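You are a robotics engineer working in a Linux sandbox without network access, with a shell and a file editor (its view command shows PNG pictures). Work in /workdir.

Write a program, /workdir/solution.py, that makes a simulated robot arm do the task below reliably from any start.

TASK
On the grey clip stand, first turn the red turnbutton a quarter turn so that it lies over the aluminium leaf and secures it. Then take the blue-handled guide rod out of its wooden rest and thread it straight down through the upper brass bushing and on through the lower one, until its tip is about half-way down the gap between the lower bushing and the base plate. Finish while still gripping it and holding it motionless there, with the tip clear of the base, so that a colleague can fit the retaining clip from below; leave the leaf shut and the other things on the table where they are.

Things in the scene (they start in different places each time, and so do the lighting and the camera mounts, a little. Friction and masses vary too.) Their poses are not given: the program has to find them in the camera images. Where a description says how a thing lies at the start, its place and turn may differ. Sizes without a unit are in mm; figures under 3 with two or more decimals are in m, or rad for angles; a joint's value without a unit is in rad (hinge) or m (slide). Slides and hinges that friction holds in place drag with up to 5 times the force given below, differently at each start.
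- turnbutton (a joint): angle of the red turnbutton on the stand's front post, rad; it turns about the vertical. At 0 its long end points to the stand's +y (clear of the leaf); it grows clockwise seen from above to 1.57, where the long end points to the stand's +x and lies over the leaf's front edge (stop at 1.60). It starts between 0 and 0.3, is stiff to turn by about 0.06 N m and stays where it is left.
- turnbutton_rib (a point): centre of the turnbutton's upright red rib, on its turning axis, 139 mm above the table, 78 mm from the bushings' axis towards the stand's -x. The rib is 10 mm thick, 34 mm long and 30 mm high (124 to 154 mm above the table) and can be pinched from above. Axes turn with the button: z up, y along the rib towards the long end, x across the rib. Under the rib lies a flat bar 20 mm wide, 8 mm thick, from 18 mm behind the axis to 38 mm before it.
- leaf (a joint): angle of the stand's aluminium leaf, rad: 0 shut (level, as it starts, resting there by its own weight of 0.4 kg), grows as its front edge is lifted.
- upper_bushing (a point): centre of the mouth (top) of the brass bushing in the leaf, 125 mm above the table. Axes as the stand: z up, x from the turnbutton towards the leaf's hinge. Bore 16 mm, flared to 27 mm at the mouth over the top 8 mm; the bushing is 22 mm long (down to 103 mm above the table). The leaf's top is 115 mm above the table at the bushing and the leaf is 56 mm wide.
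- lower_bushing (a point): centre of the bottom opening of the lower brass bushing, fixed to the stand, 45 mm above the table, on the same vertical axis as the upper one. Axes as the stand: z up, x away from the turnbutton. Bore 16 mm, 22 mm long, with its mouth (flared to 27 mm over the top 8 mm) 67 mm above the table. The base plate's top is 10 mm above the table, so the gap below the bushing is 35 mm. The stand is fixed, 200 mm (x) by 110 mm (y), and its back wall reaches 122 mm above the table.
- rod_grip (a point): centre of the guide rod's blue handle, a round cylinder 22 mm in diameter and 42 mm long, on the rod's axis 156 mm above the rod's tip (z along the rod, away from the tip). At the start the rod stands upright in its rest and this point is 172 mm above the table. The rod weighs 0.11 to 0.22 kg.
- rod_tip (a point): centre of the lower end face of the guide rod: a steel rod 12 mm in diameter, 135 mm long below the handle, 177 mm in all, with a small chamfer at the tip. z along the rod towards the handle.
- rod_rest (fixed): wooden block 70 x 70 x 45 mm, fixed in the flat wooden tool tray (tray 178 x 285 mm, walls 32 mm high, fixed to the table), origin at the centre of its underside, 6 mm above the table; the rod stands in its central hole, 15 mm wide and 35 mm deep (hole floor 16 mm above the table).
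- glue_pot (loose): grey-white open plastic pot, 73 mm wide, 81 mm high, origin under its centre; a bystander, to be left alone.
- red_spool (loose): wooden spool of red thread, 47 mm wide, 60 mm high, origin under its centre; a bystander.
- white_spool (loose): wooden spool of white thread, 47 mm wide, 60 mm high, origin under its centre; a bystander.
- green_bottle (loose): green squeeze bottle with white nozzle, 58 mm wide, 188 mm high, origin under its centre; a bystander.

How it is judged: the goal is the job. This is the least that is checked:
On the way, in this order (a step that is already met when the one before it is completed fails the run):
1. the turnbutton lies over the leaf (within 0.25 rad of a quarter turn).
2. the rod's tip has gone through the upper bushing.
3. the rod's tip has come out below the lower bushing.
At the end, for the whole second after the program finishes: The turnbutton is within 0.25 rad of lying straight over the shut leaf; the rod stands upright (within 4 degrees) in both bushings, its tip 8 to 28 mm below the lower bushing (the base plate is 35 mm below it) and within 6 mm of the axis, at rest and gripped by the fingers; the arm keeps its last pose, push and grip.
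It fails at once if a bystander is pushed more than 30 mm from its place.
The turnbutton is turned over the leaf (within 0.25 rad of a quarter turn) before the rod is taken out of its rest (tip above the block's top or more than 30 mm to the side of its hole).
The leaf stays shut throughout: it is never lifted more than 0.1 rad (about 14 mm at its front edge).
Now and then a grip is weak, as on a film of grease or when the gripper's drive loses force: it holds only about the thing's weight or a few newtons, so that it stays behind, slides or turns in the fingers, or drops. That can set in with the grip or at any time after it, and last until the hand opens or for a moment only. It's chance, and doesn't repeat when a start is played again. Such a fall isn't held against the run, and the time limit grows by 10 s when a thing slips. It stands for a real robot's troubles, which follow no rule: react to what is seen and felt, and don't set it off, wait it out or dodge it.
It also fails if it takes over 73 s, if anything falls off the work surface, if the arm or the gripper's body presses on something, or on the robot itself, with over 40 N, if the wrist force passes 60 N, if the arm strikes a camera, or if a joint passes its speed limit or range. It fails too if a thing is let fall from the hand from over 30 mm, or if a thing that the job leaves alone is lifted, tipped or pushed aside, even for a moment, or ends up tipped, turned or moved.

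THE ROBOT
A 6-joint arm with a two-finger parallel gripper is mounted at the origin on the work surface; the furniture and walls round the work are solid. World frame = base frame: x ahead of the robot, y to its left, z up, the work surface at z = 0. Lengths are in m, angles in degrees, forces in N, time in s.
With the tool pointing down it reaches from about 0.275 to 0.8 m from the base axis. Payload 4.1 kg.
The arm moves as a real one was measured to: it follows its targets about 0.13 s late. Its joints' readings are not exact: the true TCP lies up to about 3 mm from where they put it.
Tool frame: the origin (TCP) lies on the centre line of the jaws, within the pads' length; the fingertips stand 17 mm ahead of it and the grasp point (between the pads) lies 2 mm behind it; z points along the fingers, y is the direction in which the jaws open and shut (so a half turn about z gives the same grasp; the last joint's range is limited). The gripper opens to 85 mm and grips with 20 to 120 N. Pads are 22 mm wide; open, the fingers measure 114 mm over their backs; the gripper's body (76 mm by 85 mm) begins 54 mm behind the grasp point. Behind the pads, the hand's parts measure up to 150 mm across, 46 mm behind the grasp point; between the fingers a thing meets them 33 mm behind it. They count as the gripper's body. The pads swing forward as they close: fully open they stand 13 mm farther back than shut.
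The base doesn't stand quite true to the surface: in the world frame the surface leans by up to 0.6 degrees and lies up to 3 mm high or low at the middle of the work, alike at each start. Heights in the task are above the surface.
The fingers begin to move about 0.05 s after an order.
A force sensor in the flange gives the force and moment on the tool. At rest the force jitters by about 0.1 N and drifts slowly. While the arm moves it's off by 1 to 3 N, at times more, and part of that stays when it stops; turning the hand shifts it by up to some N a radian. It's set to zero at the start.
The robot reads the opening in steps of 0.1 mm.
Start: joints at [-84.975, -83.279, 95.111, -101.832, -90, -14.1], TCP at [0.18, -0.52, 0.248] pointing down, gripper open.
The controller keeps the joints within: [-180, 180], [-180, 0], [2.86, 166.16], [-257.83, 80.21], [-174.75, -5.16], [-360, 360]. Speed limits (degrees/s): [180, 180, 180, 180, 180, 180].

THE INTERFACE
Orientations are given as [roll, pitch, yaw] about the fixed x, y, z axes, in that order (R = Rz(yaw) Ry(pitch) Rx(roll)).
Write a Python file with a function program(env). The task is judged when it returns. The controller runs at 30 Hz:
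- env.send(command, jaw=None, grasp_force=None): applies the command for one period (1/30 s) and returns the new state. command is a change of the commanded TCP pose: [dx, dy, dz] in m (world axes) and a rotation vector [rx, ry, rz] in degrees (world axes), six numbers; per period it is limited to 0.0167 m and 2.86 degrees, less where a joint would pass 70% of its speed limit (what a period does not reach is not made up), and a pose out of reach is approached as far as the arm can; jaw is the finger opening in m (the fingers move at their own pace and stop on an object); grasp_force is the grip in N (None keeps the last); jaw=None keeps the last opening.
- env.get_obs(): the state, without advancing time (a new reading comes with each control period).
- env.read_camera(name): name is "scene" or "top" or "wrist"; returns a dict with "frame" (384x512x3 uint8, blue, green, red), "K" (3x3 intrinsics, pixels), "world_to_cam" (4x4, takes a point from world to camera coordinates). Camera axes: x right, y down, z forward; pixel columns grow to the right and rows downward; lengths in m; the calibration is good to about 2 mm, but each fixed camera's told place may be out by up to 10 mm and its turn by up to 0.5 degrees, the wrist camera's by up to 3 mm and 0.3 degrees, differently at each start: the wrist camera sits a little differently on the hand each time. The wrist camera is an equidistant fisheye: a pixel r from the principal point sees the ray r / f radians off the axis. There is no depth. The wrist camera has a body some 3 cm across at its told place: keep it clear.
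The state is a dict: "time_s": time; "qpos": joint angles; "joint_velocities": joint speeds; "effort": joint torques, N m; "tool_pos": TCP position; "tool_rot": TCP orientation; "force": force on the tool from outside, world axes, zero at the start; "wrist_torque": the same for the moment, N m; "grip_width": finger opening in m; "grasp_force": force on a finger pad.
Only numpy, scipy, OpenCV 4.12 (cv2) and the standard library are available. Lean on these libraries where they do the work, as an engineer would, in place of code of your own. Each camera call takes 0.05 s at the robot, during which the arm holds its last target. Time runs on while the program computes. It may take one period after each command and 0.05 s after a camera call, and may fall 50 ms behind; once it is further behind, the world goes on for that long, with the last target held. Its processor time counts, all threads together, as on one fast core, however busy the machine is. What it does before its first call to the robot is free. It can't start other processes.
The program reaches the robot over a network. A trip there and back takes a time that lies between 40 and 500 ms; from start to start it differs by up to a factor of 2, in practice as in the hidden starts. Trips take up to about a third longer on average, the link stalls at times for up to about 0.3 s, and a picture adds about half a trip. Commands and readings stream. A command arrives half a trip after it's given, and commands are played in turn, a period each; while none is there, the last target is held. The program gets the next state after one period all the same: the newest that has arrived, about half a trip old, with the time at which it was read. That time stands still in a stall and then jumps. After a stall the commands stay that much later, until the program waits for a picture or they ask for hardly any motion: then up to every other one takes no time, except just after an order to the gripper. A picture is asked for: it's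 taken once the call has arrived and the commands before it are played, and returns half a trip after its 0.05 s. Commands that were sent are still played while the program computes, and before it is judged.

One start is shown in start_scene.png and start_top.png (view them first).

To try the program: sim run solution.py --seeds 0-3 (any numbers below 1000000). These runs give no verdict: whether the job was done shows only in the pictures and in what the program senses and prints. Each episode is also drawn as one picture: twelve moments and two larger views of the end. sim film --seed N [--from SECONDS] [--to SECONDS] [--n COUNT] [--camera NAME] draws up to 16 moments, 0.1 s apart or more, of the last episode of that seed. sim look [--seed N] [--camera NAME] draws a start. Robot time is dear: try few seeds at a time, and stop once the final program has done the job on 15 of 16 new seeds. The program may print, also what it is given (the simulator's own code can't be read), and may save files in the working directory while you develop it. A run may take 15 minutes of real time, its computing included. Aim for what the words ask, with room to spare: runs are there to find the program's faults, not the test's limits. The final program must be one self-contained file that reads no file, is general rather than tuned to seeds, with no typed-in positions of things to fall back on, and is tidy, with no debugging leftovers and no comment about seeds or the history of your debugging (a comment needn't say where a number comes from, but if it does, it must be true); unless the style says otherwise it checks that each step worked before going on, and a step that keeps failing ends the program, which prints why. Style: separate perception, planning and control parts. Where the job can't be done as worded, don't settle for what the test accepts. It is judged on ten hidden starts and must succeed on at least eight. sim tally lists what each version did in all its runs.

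View /workdir/start_scene.png

View /workdir/start_top.png

```bash
cd /workdir; ls -la; sim --help; sim run --help; sim look --help; sim film --help; nproc; python3 -V
```

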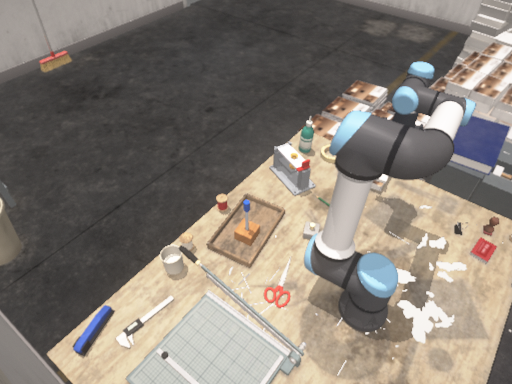

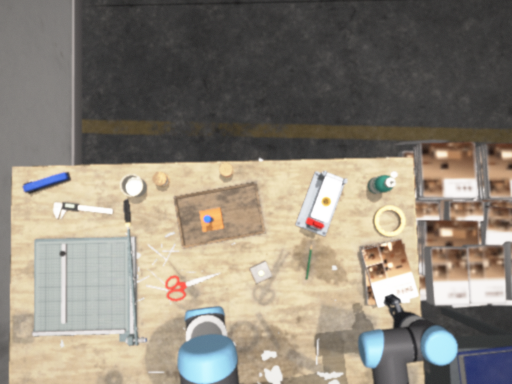

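```text
total 556
drwxr-xr-x  3 agent agent   4096 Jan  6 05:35 .
drwxr-xr-x 23 root  root    4096 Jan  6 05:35 ..
drwxr-xr-x  2 agent agent   4096 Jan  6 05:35 pics
-rw-r--r--  1 agent agent 293366 Jan  1  1970 start_scene.png
-rw-r--r--  1 agent agent 258502 Jan  1  1970 start_top.png
usage: sim [-h] {run,look,film,tally} ...

positional arguments:
  {run,look,film,tally}

options:
  -h, --help            show this help message and exit
usage: sim run [-h] [--seeds SEEDS] [--film] program

positional arguments:
  program

options:
  -h, --help     show this help message and exit
  --seeds SEEDS
  --film
usage: sim look [-h] [--seed SEED] [--camera CAMERA]

options:
  -h, --help       show this help message and exit
  --seed SEED
  --camera CAMERA
usage: sim film [-h] [--seed SEED] [--from START] [--to STOP] [--n N]
                [--camera CAMERA]

options:
  -h, --help       show this help message and exit
  --seed SEED
  --from START
  --to STOP
  --n N
  --camera CAMERA
4
Python 3.13.15
```

```bash
cd /workdir; ls pics; sim tally; for s in 1 2 3; do sim look --seed $s --camera top; done; sim look --seed 1 --camera wrist; ls pics
```

```text
no runs yet
picture: /workdir/pics/look_1.png
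picture: /workdir/pics/look_2.png
picture: /workdir/pics/look_3.png
picture: /workdir/pics/look_4.png
look_1.png
look_2.png
look_3.png
look_4.png
```

```bash
cd /workdir; python3 -c "
import cv2,numpy as np
im=[cv2.imread(f'pics/look_{i}.png') for i in range(1,5)]
print([i.shape for i in im])
cv2.imwrite('m.png',np.vstack([np.hstack(im[:2]),np.hstack(im[2:])]))"
```

View /workdir/m.png

```text
[(384, 512, 3), (384, 512, 3), (384, 512, 3), (384, 512, 3)]
```

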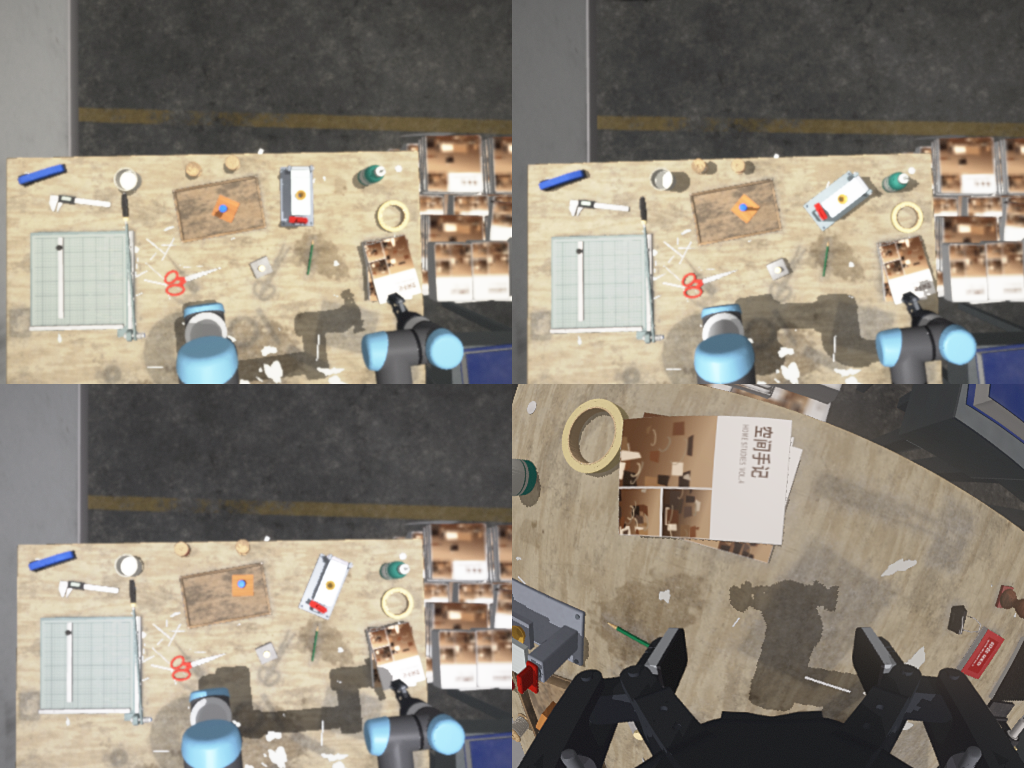

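```bash
cd /workdir; mkdir -p d; cat > p0.py <<'E'
import numpy as np, pickle, time
def program(env):
    np.set_printoptions(precision=4,suppress=True)
    o=env.get_obs(); print(o)
    d={'obs':o}
    for n in ['top','scene','wrist']:
        c=env.read_camera(n); d[n]=c
        print(n,c.keys(),c['K'],np.linalg.inv(c['world_to_cam']),env.get_obs()['time_s'])
    for i in range(5): print(env.send([0]*6)['time_s'])
    pickle.dump(d,open(f'd/p0_{int(time.time()*1000)}.pkl','wb'))
E
sim run p0.py --seeds 0; ls d pics
```

```text
seed 0: ran (1.99 s)
  peaks (forces smoothed over 0.04 s; joint_speed as a share of its limit): {'wrist_N': 0.02, 'joint_speed': 0.0}
  printed:
    {'time_s': 0.0, 'qpos': array([ -84.9756,  -83.2794,   95.1115, -101.8316,  -90.0002,  -14.1009]), 'joint_velocities': array([ 0.0684, -0.047 , -0.1543, -0.0853, -0.1229, -0.0064]), 'effort': array([ -0.0798, -28.0899, -22.6703,  -2.5149,  -0.0061,   0.0014]), 'tool_pos': array([ 0.1802, -0.5196,  0.2483]), 'tool_rot': array([179.9999,   0.0005, -70.8747]), 'force': array([0., 0., 0.]), 'wrist_torque': array([-0.    , -0.0006,  0.0004]), 'grasp_force': 0.0, 'grip_width': 0.085396}
    top dict_keys(['frame', 'K', 'world_to_cam']) [[426.5394   0.     253.7675]
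     [  0.     426.5394 198.2103]
     [  0.       0.       1.    ]] [[-0.0002 -0.9983  0.0586  0.4664]
     [-1.     -0.     -0.0029 -0.1099]
     [ 0.0029 -0.0586 -0.9983  1.4345]
     [ 0.      0.      0.      1.    ]] 0.1167
    scene dict_keys(['frame', 'K', 'world_to_cam']) [[374.8287   0.     257.8102]
     [  0.     374.8287 188.9152]
     [  0.       0.       1.    ]] [[-0.8109 -0.407   0.4205 -0.0755]
     [-0.5848  0.5893 -0.5574  0.6233]
     [-0.021  -0.6979 -0.7159  1.1017]
     [ 0.      0.      0.      1.    ]] 0.25
    wrist dict_keys(['frame', 'K', 'world_to_cam']) [[297.3186   0.     255.1499]
     [  0.     297.3186 191.8244]
     [  0.       0.       1.    ]] [[-0.9452 -0.3123 -0.095   0.2077]
     [-0.3264  0.9049  0.2731 -0.5879]
     [ 0.0007  0.2892 -0.9573  0.3733]
     [ 0.      0.      0.      1.    ]] 0.45
    0.4833
    0.5167
    0.55
    0.575
    0.6167
seed 0 drawn, picture: /workdir/pics/film_1_0.png
1 run
d:
p0_1799215182183.pkl

pics:
film_1_0.png
look_1.png
look_2.png
look_3.png
look_4.png
```

```bash
cd /workdir; for s in 4 5 6 7 8 9 10 11 12 13 14 15; do sim look --seed $s --camera top >/dev/null; done; python3 -c "
import cv2,numpy as np
im=[cv2.resize(cv2.imread(f'pics/look_{i}.png')[130:290,150:430],None,fx=1.8,fy=1.8,interpolation=cv2.INTER_CUBIC) for i in range(5,17)]
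cv2.imwrite('m.png',np.vstack([np.hstack(im[i:i+3]) for i in range(0,12,3)]))"
```

View /workdir/m.png

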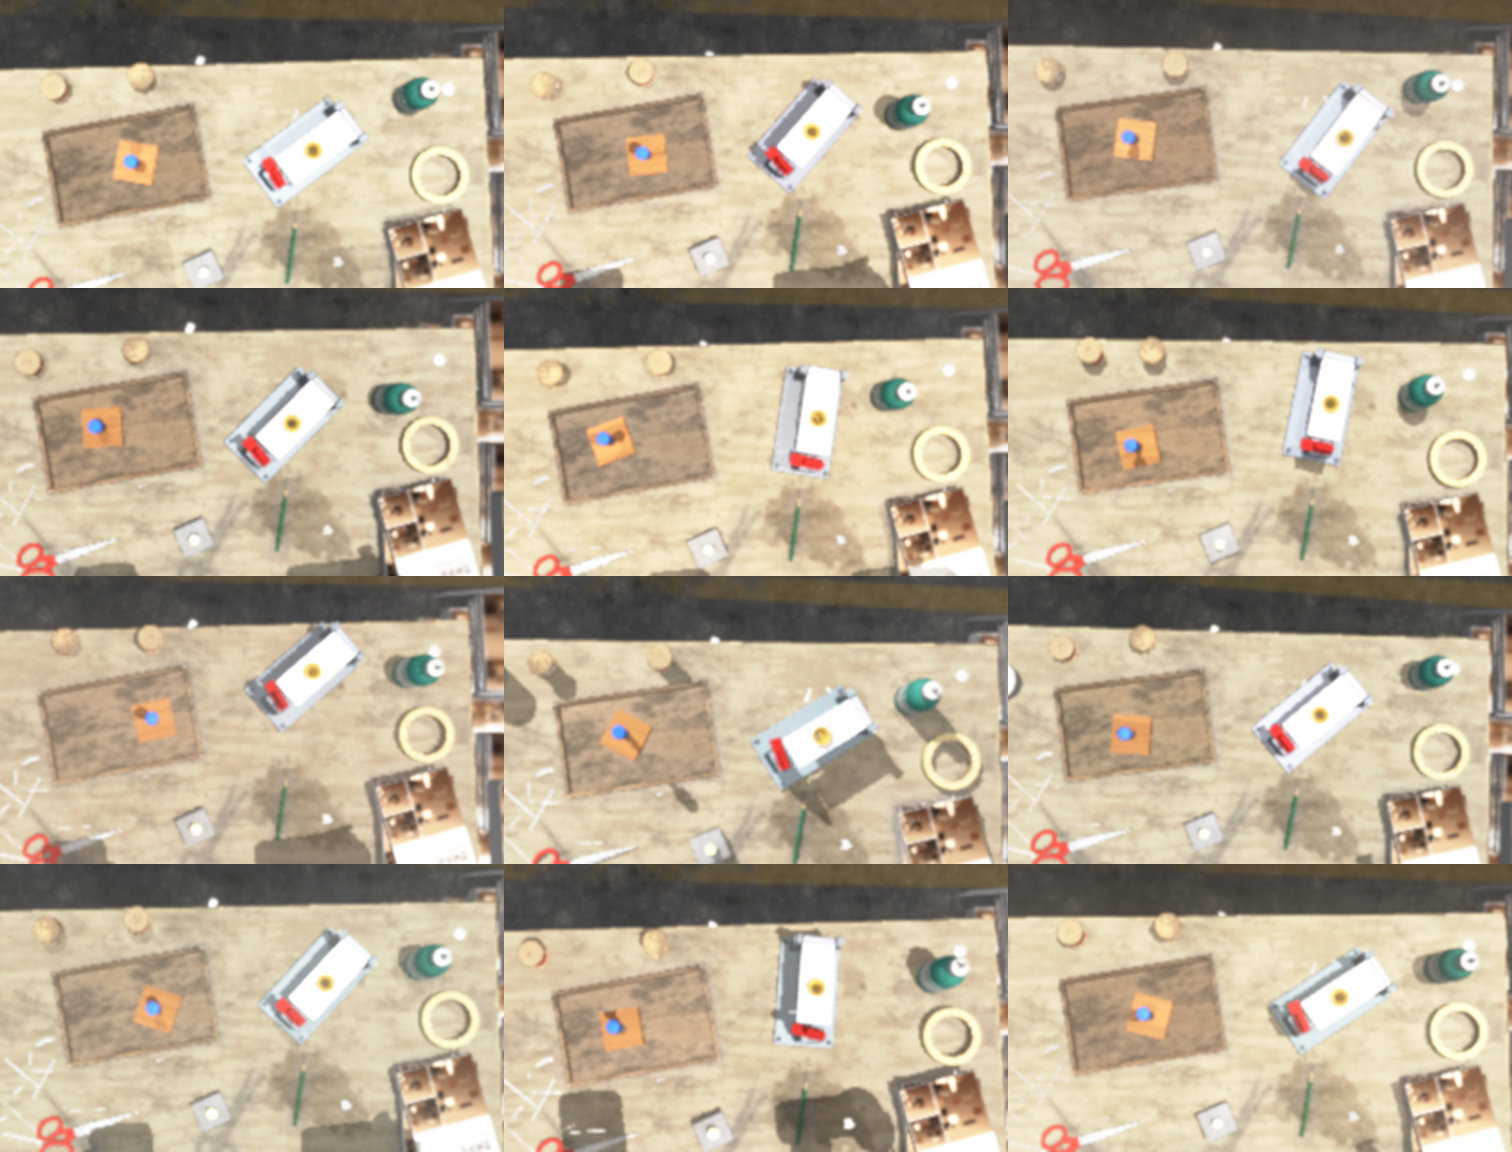

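```bash
cd /workdir; cat > base.py <<'E'
import numpy as np, cv2, pickle, time
from scipy.spatial.transform import Rotation as Rot
class View:
    def __init__(s,c,fish):
        s.bgr=c['frame']; s.K=np.array(c['K']); s.T=np.linalg.inv(c['world_to_cam']); s.fish=fish
        s.hsv=cv2.cvtColor(s.bgr,cv2.COLOR_BGR2HSV)
    def at(s,px,z):
        d=s.T[:3,:3]@np.linalg.solve(s.K,[px[0],px[1],1]); return s.T[:3,3]+d*(z-s.T[2,3])/d[2]
def mask(v,h0,h1,s0,v0):
    h,s,val=cv2.split(v.hsv)
    m=((h>=h0)&(h<=h1)) if h0<h1 else ((h>=h0)|(h<=h1))
    return (m&(s>=s0)&(val>=v0)).astype(np.uint8)
def blobs(m,a0,a1):
    n,l,st,c=cv2.connectedComponentsWithStats(m)
    return [(c[i],st[i,4]) for i in range(1,n) if a0<=st[i,4]<=a1]
def coarse(v,pr=False):
    R=[(v.at(c,.14),a) for c,a in blobs(mask(v,172,6,140,100),50,400)]
    Y=[(v.at(c,.125),a) for c,a in blobs(mask(v,18,35,100,100),15,200)]
    B=[(v.at(c,.185),a) for c,a in blobs(mask(v,102,122,120,130),15,150)]
    P=[(r,y,a,b) for r,a in R for y,b in Y if abs(np.linalg.norm((r-y)[:2])-.078)<.02]
    if pr: print(len(R),len(Y),[(r[:2].round(3),y[:2].round(3),np.linalg.norm((r-y)[:2]).round(3),a,b) for r,y,a,b in P],[(b[:2].round(3),a) for b,a in B])
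    return P[0][0],P[0][1],B[0][0]
def down(y): return Rot.from_euler('xyz',[180,0,y],degrees=True)
class Arm:
    def __init__(s,env):
        s.env=env; s.o=env.get_obs(); s.p=np.array(s.o['tool_pos']); s.R=Rot.from_euler('xyz',s.o['tool_rot'],degrees=True); s.log=[]
    def step(s,p,R,**k):
        s.o=s.env.send(np.r_[p-s.p,(R*s.R.inv()).as_rotvec(degrees=True)],**k); s.p=p; s.R=R; s.log.append((s.o,p,R.as_euler('xyz',degrees=True)))
    def move(s,p,R=None,v=.3,w=70):
        R=s.R if R is None else R; p=np.array(p,float); p0,R0=s.p,s.R; rv=(R*R0.inv()).as_rotvec()
        d=np.linalg.norm(p-p0); T=max(1.57*d/v,1.57*np.degrees(np.linalg.norm(rv))/w,(4.9*d/1.5)**.5,.2); n=int(T*30)+1
        for i in range(1,n+1):
            u=.5-.5*np.cos(np.pi*i/n); s.step(p0+u*(p-p0),Rot.from_rotvec(u*rv)*R0)
    def wait(s,t,**k):
        for i in range(int(t*30)): s.step(s.p,s.R,**k); k={}
E
python3 -c "
from base import *
import glob
np.set_printoptions(legacy='1.25')
c=pickle.load(open(glob.glob('d/p0*')[0],'rb'))['top']
for i in [1,2,3]+list(range(5,17)):
    c['frame']=cv2.imread(f'pics/look_{i}.png'); coarse(View(c,0),1)
"
cat base.py > p1.py; cat >> p1.py <<'E'
def program(env):
    a=Arm(env); S=[]
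    def snap(n):
        a.wait(.4); c=env.read_camera('wrist'); S.append((n,c,env.get_obs())); print(n,a.o['time_s'],(a.o['tool_pos']-a.p).round(4),a.o['force'].round(1))
    top=env.read_camera('top'); r,b,h=coarse(View(top,0),1)
    psi=np.degrees(np.arctan2(*(b-r)[1::-1]))+6
    a.move([r[0],r[1],.27],down(psi-30)); snap('a')
    a.move([r[0],r[1],.20],down(psi)); snap('b')
    a.move([r[0],r[1],.20],down(psi+45)); snap('c')
    a.move([r[0],r[1],.20],down(psi+85)); snap('d')
    m=(r+b)/2-down(psi+85).apply([.06,0,0])
    a.move([m[0],m[1],.19]); snap('e')
    m=(r+b)/2-down(psi).apply([.06,0,0])
    a.move([m[0],m[1],.19],down(psi)); snap('f')
    a.move([m[0],m[1],.26])
    a.move([h[0],h[1],.26]); snap('g')
    m=h-a.R.apply([.06,0,0])
    a.move([m[0],m[1],.225]); snap('h')
    a.wait(.8,jaw=0.0); snap('i')
    pickle.dump((top,S,a.log),open('d/p1.pkl','wb'))
E
sim run p1.py --seeds 0; python3 -c "
import pickle,cv2,numpy as np
t,S,l=pickle.load(open('d/p1.pkl','rb'))
im=[s[1]['frame'] for s in S]
cv2.imwrite('m.png',np.vstack([np.hstack(im[i:i+3]) for i in range(0,9,3)]))"
```

View /workdir/m.png

```text
2 8 [(array([ 0.478, -0.245]), array([ 0.555, -0.258]), 0.079, 91, 52)] [(array([ 0.51 , -0.022]), 32)]
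2 6 [(array([ 0.503, -0.28 ]), array([ 0.542, -0.347]), 0.078, 90, 55)] [(array([ 0.514, -0.048]), 25)]
2 1 [(array([ 0.469, -0.306]), array([ 0.535, -0.348]), 0.079, 87, 52)] [(array([ 0.539, -0.078]), 17)]
2 3 [(array([ 0.461, -0.258]), array([ 0.497, -0.328]), 0.079, 86, 55)] [(array([ 0.478, -0.023]), 20)]
2 1 [(array([ 0.48 , -0.261]), array([ 0.53 , -0.319]), 0.077, 89, 54)] [(array([ 0.492, -0.034]), 29)]
2 4 [(array([ 0.465, -0.311]), array([ 0.519, -0.37 ]), 0.079, 65, 49)] [(array([ 0.517, -0.005]), 24)]
2 5 [(array([ 0.477, -0.228]), array([ 0.523, -0.292]), 0.079, 94, 61)] [(array([0.516, 0.035]), 37)]
2 3 [(array([ 0.458, -0.304]), array([ 0.532, -0.331]), 0.078, 98, 57)] [(array([0.496, 0.029]), 29)]
2 4 [(array([ 0.483, -0.317]), array([ 0.557, -0.345]), 0.079, 89, 58)] [(array([ 0.484, -0.01 ]), 27)]
2 6 [(array([ 0.551, -0.263]), array([ 0.592, -0.328]), 0.077, 76, 54)] [(array([ 0.509, -0.054]), 22)]
2 7 [(array([ 0.45 , -0.263]), array([ 0.481, -0.336]), 0.079, 86, 59)] [(array([0.486, 0.003]), 34)]
2 4 [(array([ 0.477, -0.259]), array([ 0.517, -0.326]), 0.078, 84, 51)] [(array([0.484, 0.001]), 32)]
2 1 [(array([ 0.502, -0.285]), array([ 0.552, -0.35 ]), 0.082, 78, 46)] [(array([ 0.507, -0.058]), 30)]
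2 9 [(array([ 0.468, -0.309]), array([ 0.543, -0.327]), 0.078, 91, 58)] [(array([0.477, 0.012]), 37)]
2 3 [(array([ 0.494, -0.287]), array([ 0.527, -0.36 ]), 0.08, 84, 54)] [(array([ 0.496, -0.029]), 23)]
seed 0: ran (16.66 s)
  peaks (forces smoothed over 0.04 s; joint_speed as a share of its limit): {'wrist_N': 1.28, 'joint_speed': 0.41}
  printed:
    2 5 [(array([ 0.489, -0.28 ]), array([ 0.52 , -0.352]), np.float64(0.079), np.int32(81), np.int32(52))] [(array([ 0.498, -0.027]), np.int32(29))]
    a 2.5833 [-0. -0. -0.] [ 1.7 -0.8 -0.7]
    b 3.85 [-0. -0.  0.] [-1.5  0.1 -0.1]
    c 5.4417 [-0. -0.  0.] [-6.  -1.4  0.5]
    d 6.9083 [ 0. -0.  0.] [-7.8 -4.2 -0.3]
    e 7.9583 [0. 0. 0.] [-6.7 -4.7 -0.2]
    f 10.4583 [ 0. -0.  0.] [-1.4 -0.5 -0. ]
    g 12.7667 [-0. -0.  0.] [-1.1  0.  -0.2]
    h 13.825 [ 0. -0.  0.] [-0.8 -0.1 -0.2]
    i 15.175 [ 0. -0. -0.] [-1.   0.   0.2]
seed 0 drawn, picture: /workdir/pics/film_2_0.png
1 run
```

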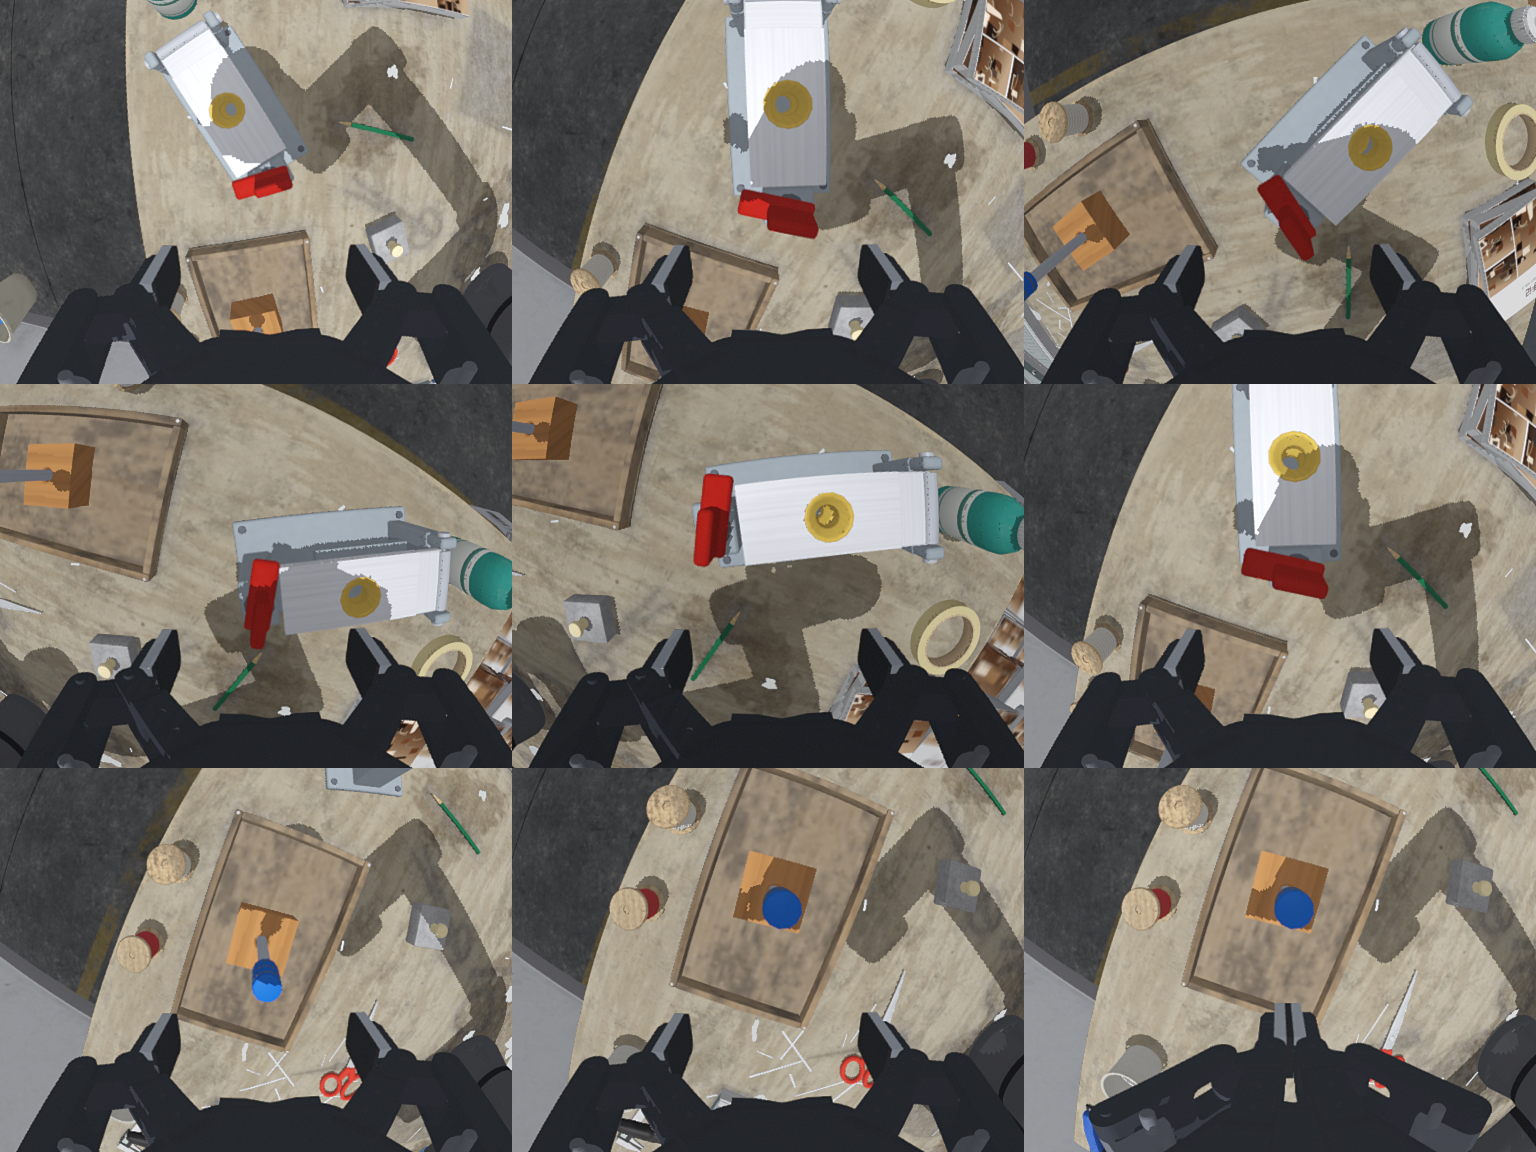

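```bash
cd /workdir; python3 -c "
import pickle,cv2,numpy as np
t,S,l=pickle.load(open('d/p1.pkl','rb'))
im=[s[1]['frame'] for s in S]
C=[(1,276,104),(4,316,133),(5,270,72),(1,266,212),(4,202,136),(5,262,188),(6,266,200),(7,270,140),(0,262,183)]
z=[cv2.resize(im[i][y-52:y+52,x-52:x+52],None,fx=4,fy=4,interpolation=cv2.INTER_NEAREST) for i,x,y in C]
for i,x,y in C: print(cv2.cvtColor(im[i],cv2.COLOR_BGR2HSV)[y,x:x+32:3].tolist())
cv2.imwrite('m.png',np.vstack([np.hstack(z[i:i+3]) for i in range(0,9,3)]))"
```

View /workdir/m.png

```text
[[107, 40, 126], [22, 157, 133], [21, 152, 141], [22, 156, 132], [22, 152, 141], [22, 155, 140], [22, 157, 141], [22, 154, 146], [21, 39, 151], [113, 14, 167], [111, 11, 161]]
[[23, 154, 190], [24, 148, 222], [22, 142, 124], [22, 161, 130], [23, 154, 185], [23, 155, 189], [23, 154, 191], [23, 155, 176], [23, 159, 208], [113, 14, 230], [113, 10, 225]]
[[22, 158, 153], [22, 155, 163], [22, 156, 137], [22, 152, 136], [22, 152, 136], [22, 152, 139], [22, 155, 140], [22, 150, 141], [22, 162, 148], [111, 19, 172], [111, 11, 167]]
[[2, 205, 108], [1, 204, 106], [1, 202, 106], [1, 204, 106], [1, 198, 107], [1, 202, 105], [1, 197, 106], [2, 211, 105], [1, 204, 106], [1, 202, 106], [1, 205, 108]]
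[[1, 208, 87], [1, 206, 88], [1, 210, 101], [1, 221, 104], [1, 208, 102], [125, 16, 96], [108, 33, 101], [102, 34, 97], [110, 20, 117], [113, 10, 229], [113, 9, 227]]
[[1, 198, 108], [1, 201, 108], [1, 203, 107], [1, 200, 107], [1, 208, 104], [0, 191, 107], [1, 204, 105], [1, 208, 104], [1, 199, 105], [1, 199, 105], [0, 203, 107]]
[[108, 219, 135], [108, 219, 136], [109, 195, 127], [108, 155, 102], [11, 104, 172], [16, 135, 198], [14, 113, 192], [17, 57, 151], [16, 56, 150], [16, 55, 145], [16, 55, 152]]
[[108, 210, 142], [108, 209, 143], [108, 210, 143], [108, 212, 142], [107, 215, 141], [108, 210, 142], [109, 209, 144], [14, 155, 123], [16, 48, 139], [17, 55, 139], [16, 52, 142]]
[[0, 199, 114], [2, 201, 114], [0, 199, 113], [2, 202, 124], [1, 204, 150], [1, 198, 120], [2, 198, 125], [1, 204, 124], [0, 196, 126], [1, 196, 125], [12, 67, 156]]
```

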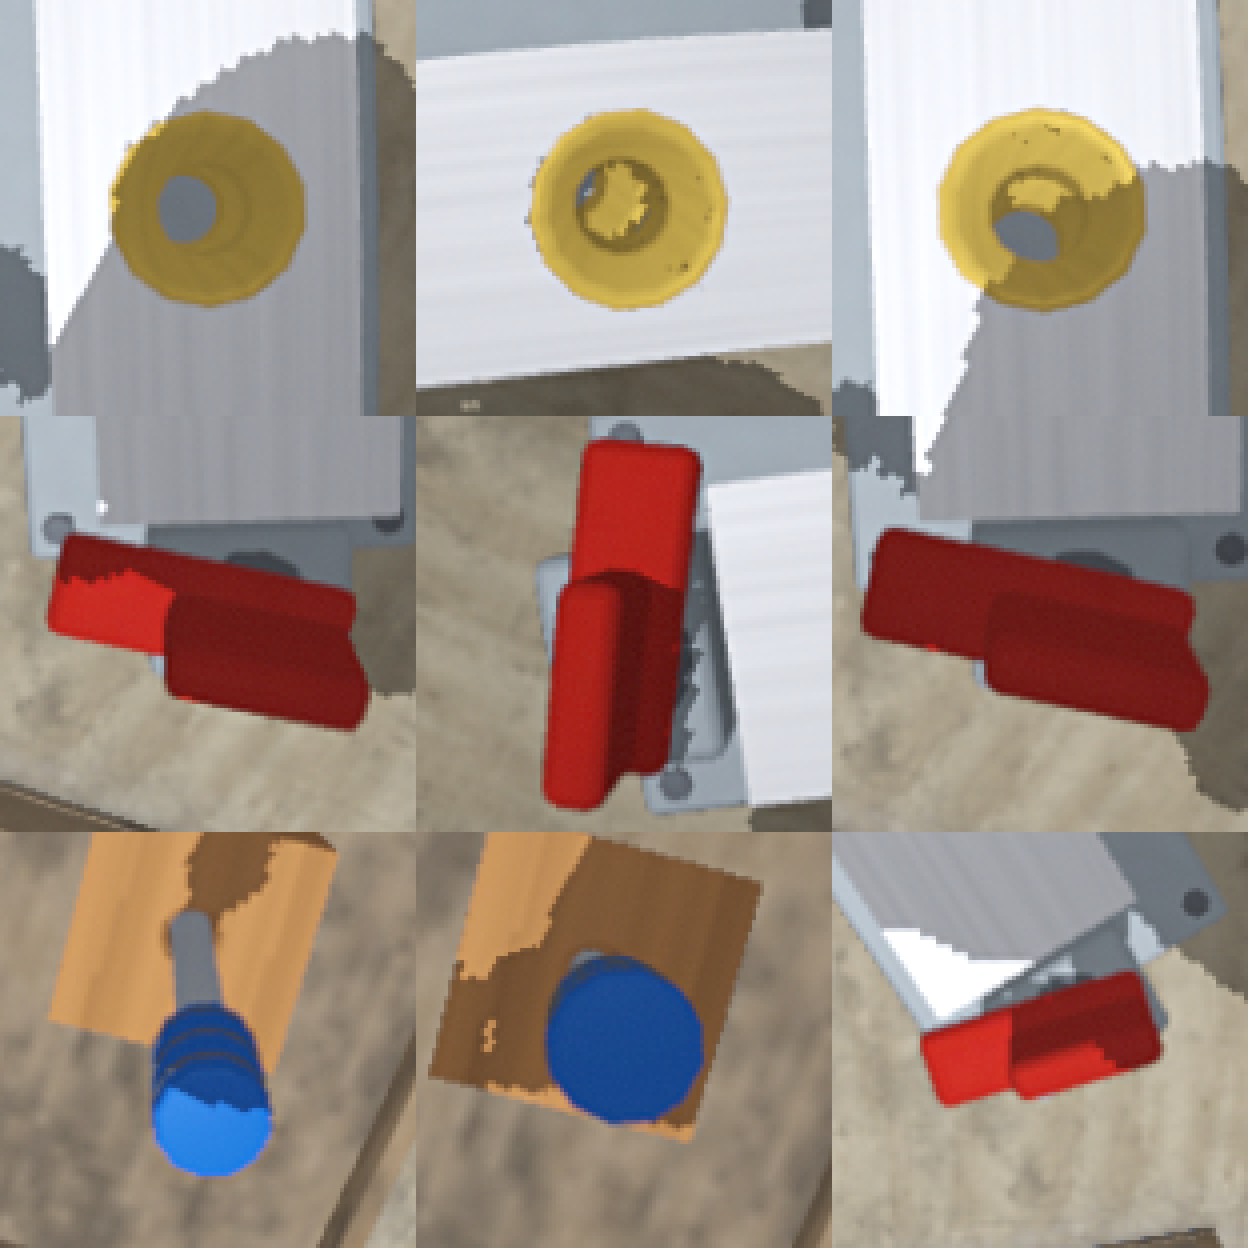

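```bash
cd /workdir; cat > t1.py <<'E'
from base import *
from scipy.optimize import least_squares
import itertools
np.set_printoptions(precision=2,suppress=True,linewidth=160)
t,S,l=pickle.load(open('d/p1.pkl','rb'))
A=np.linspace(0,2*np.pi,24,endpoint=False); D=np.c_[np.cos(A),np.sin(A)]
def proj(v,P,m):
    q=(P-v.T[:3,3])@v.T[:3,:3]-m[:3]; q=q-np.cross(m[3:],q)
    r=np.hypot(q[:,0],q[:,1]); return q[:,:2]*(np.arctan2(r,q[:,2])/r*v.K[0,0])[:,None]+v.K[:2,2]
def cyl(r,z0,z1): return np.vstack([np.c_[r*D,np.full(24,z)] for z in (z0,z1)])
def box(x,y,z,c):
    P=[]
    for s in itertools.product((0,1),repeat=3):
        p=np.array([x[s[0]],y[s[1]],z[s[2]]]); sg=1-2*np.array(s)
        for k in range(3): P.append(p+c*sg*(np.arange(3)!=k))
    return np.array(P)
def btn(c): return np.vstack([box((-.018,.038),(-.01,.01),(.116,.124),c),box((-.017,.017),(-.005,.005),(.124,.154),c)])
def out(v,m,P):
    m=cv2.morphologyEx(m,cv2.MORPH_CLOSE,np.ones((3,3),np.uint8))
    c=proj(v,P[None],np.zeros(6))[0]
    cs=[k[:,0] for k in cv2.findContours(m,cv2.RETR_EXTERNAL,cv2.CHAIN_APPROX_NONE)[0] if cv2.contourArea(k)>200]
    k=min(cs,key=lambda k:np.linalg.norm(k.mean(0)-c)); return (k@D.T).max(0)
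r,b,h=coarse(View(t,0)); V=[View(s[1],1) for s in S]
for s,v in zip(S,V):
    R=Rot.from_euler('xyz',s[2]['tool_rot'],degrees=True); print(R.inv().apply(v.T[:3,3]-s[2]['tool_pos'])*1e3,(R.inv()*Rot.from_matrix(v.T[:3,:3])).as_euler('xyz',degrees=True))
OB=[(out(v,mask(v,170,8,120,40),r),out(v,mask(v,18,32,95,50),b)) for v in V[:6]]
OH=[out(v,mask(v,100,120,130,40),h) for v in V[6:8]]
def fit(idx,H=()):
    def res(x):
        m=x[:6]; B=x[6:9]; psi,a=x[9:11]; R=[m/np.r_[[.002]*3,[.003]*3]*.5,[B[2]/.004*.5,(x[17]-B[2])/.003*.5]]
        P=Rot.from_euler('z',psi+np.pi/2-a).apply(btn(x[12]))+B-x[13]*np.array([np.cos(psi),np.sin(psi),0]); Q=cyl(x[11],.115,.125)+B
        for i in idx:
            R+=[(proj(V[i],P,m)@D.T).max(0)-OB[i][0]-x[14],(proj(V[i],Q,m)@D.T).max(0)-OB[i][1]-x[14]]
        for i in H: R.append((proj(V[6+i],cyl(.011,.151,.193)+x[15:18],m)@D.T).max(0)-OH[i]-x[14])
        return np.concatenate(R)
    x0=np.r_[np.zeros(6),b[:2],0,np.arctan2(*(b-r)[1::-1]),.15,.016,.001,.078,0,h[:2],0]
    t=time.time(); s=least_squares(res,x0,x_scale='jac'); x=s.x
    print(idx,H,'mount',x[:3]*1e3,np.degrees(x[3:6]),'B',x[6:9]*1e3,np.degrees(x[9:11]),x[11:14]*1e3,x[14].round(2),x[15:]*1e3,'rms',s.fun.std().round(2),round(time.time()-t,3))
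fit(range(6));fit(range(6),(0,1));fit([0,3]);fit([0,1,3]);fit([1,3]);fit([4,5]);fit([0,4,5])
E
python3 t1.py
```

```text
[  73.51   -3.56 -124.96] [-16.81   0.04  90.07]
[  73.51   -3.56 -124.98] [-16.81   0.04  90.08]
[  73.51   -3.55 -124.96] [-16.81   0.04  90.08]
[  73.51   -3.55 -124.97] [-16.81   0.04  90.08]
[  73.51   -3.56 -124.97] [-16.81   0.04  90.08]
[  73.51   -3.57 -124.97] [-16.81   0.04  90.07]
[  73.51   -3.56 -124.97] [-16.81   0.04  90.07]
[  73.52   -3.57 -124.98] [-16.81   0.04  90.07]
[  73.51   -3.56 -124.98] [-16.81   0.04  90.07]
range(0, 6) () mount [ 0.19 -1.7  -0.45] [ 0.01 -0.12  0.17] B [ 517.27 -350.87    0.23] [-59.05  14.04] [16.74  2.2  77.6 ] 1.4 [283355.52    -27.34      0.23] rms 0.64 0.173
range(0, 6) (0, 1) mount [ 0.09 -1.49 -0.4 ] [ 0.07 -0.09  0.15] B [ 517.28 -350.88    0.19] [-59.04  14.02] [16.84  2.06 77.59] 1.53 [491.68 -25.47  -1.56] rms 0.61 0.078
[0, 3] () mount [ 0.85 -2.41 -1.26] [ 0.05 -0.25 -0.07] B [ 518.01 -352.22   -2.02] [-59.17  14.01] [16.05  2.43 78.98] 0.66 [-138080.42     -27.34      -2.02] rms 0.7 0.086
[0, 1, 3] () mount [ 0.27 -2.71 -1.17] [-0.08 -0.14 -0.01] B [ 517.86 -351.7    -1.33] [-59.02  13.84] [16.64  2.15 78.48] 1.08 [-402872.1      -27.34      -1.33] rms 0.71 0.121
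[1, 3] () mount [ 0.98 -1.95 -0.77] [ 0.03 -0.35 -0.08] B [ 517.69 -351.27   -0.67] [-59.02  13.76] [16.85  1.8  78.17] 1.6 [497.7  -27.34  -0.67] rms 0.79 0.106
[4, 5] () mount [ 0.13 -1.26 -0.64] [ 0.12 -0.1  -0.02] B [ 517.42 -350.76   -1.  ] [-58.7   14.23] [16.94  1.99 77.98] 1.34 [-12206.33    -27.34     -1.  ] rms 0.34 0.106
[0, 4, 5] () mount [-0.78 -1.41 -0.79] [ 0.09  0.19 -0.06] B [ 517.53 -350.88   -1.38] [-58.64  14.26] [16.84  2.15 78.18] 1.09 [554.6  -27.34  -1.38] rms 0.35 0.078
```

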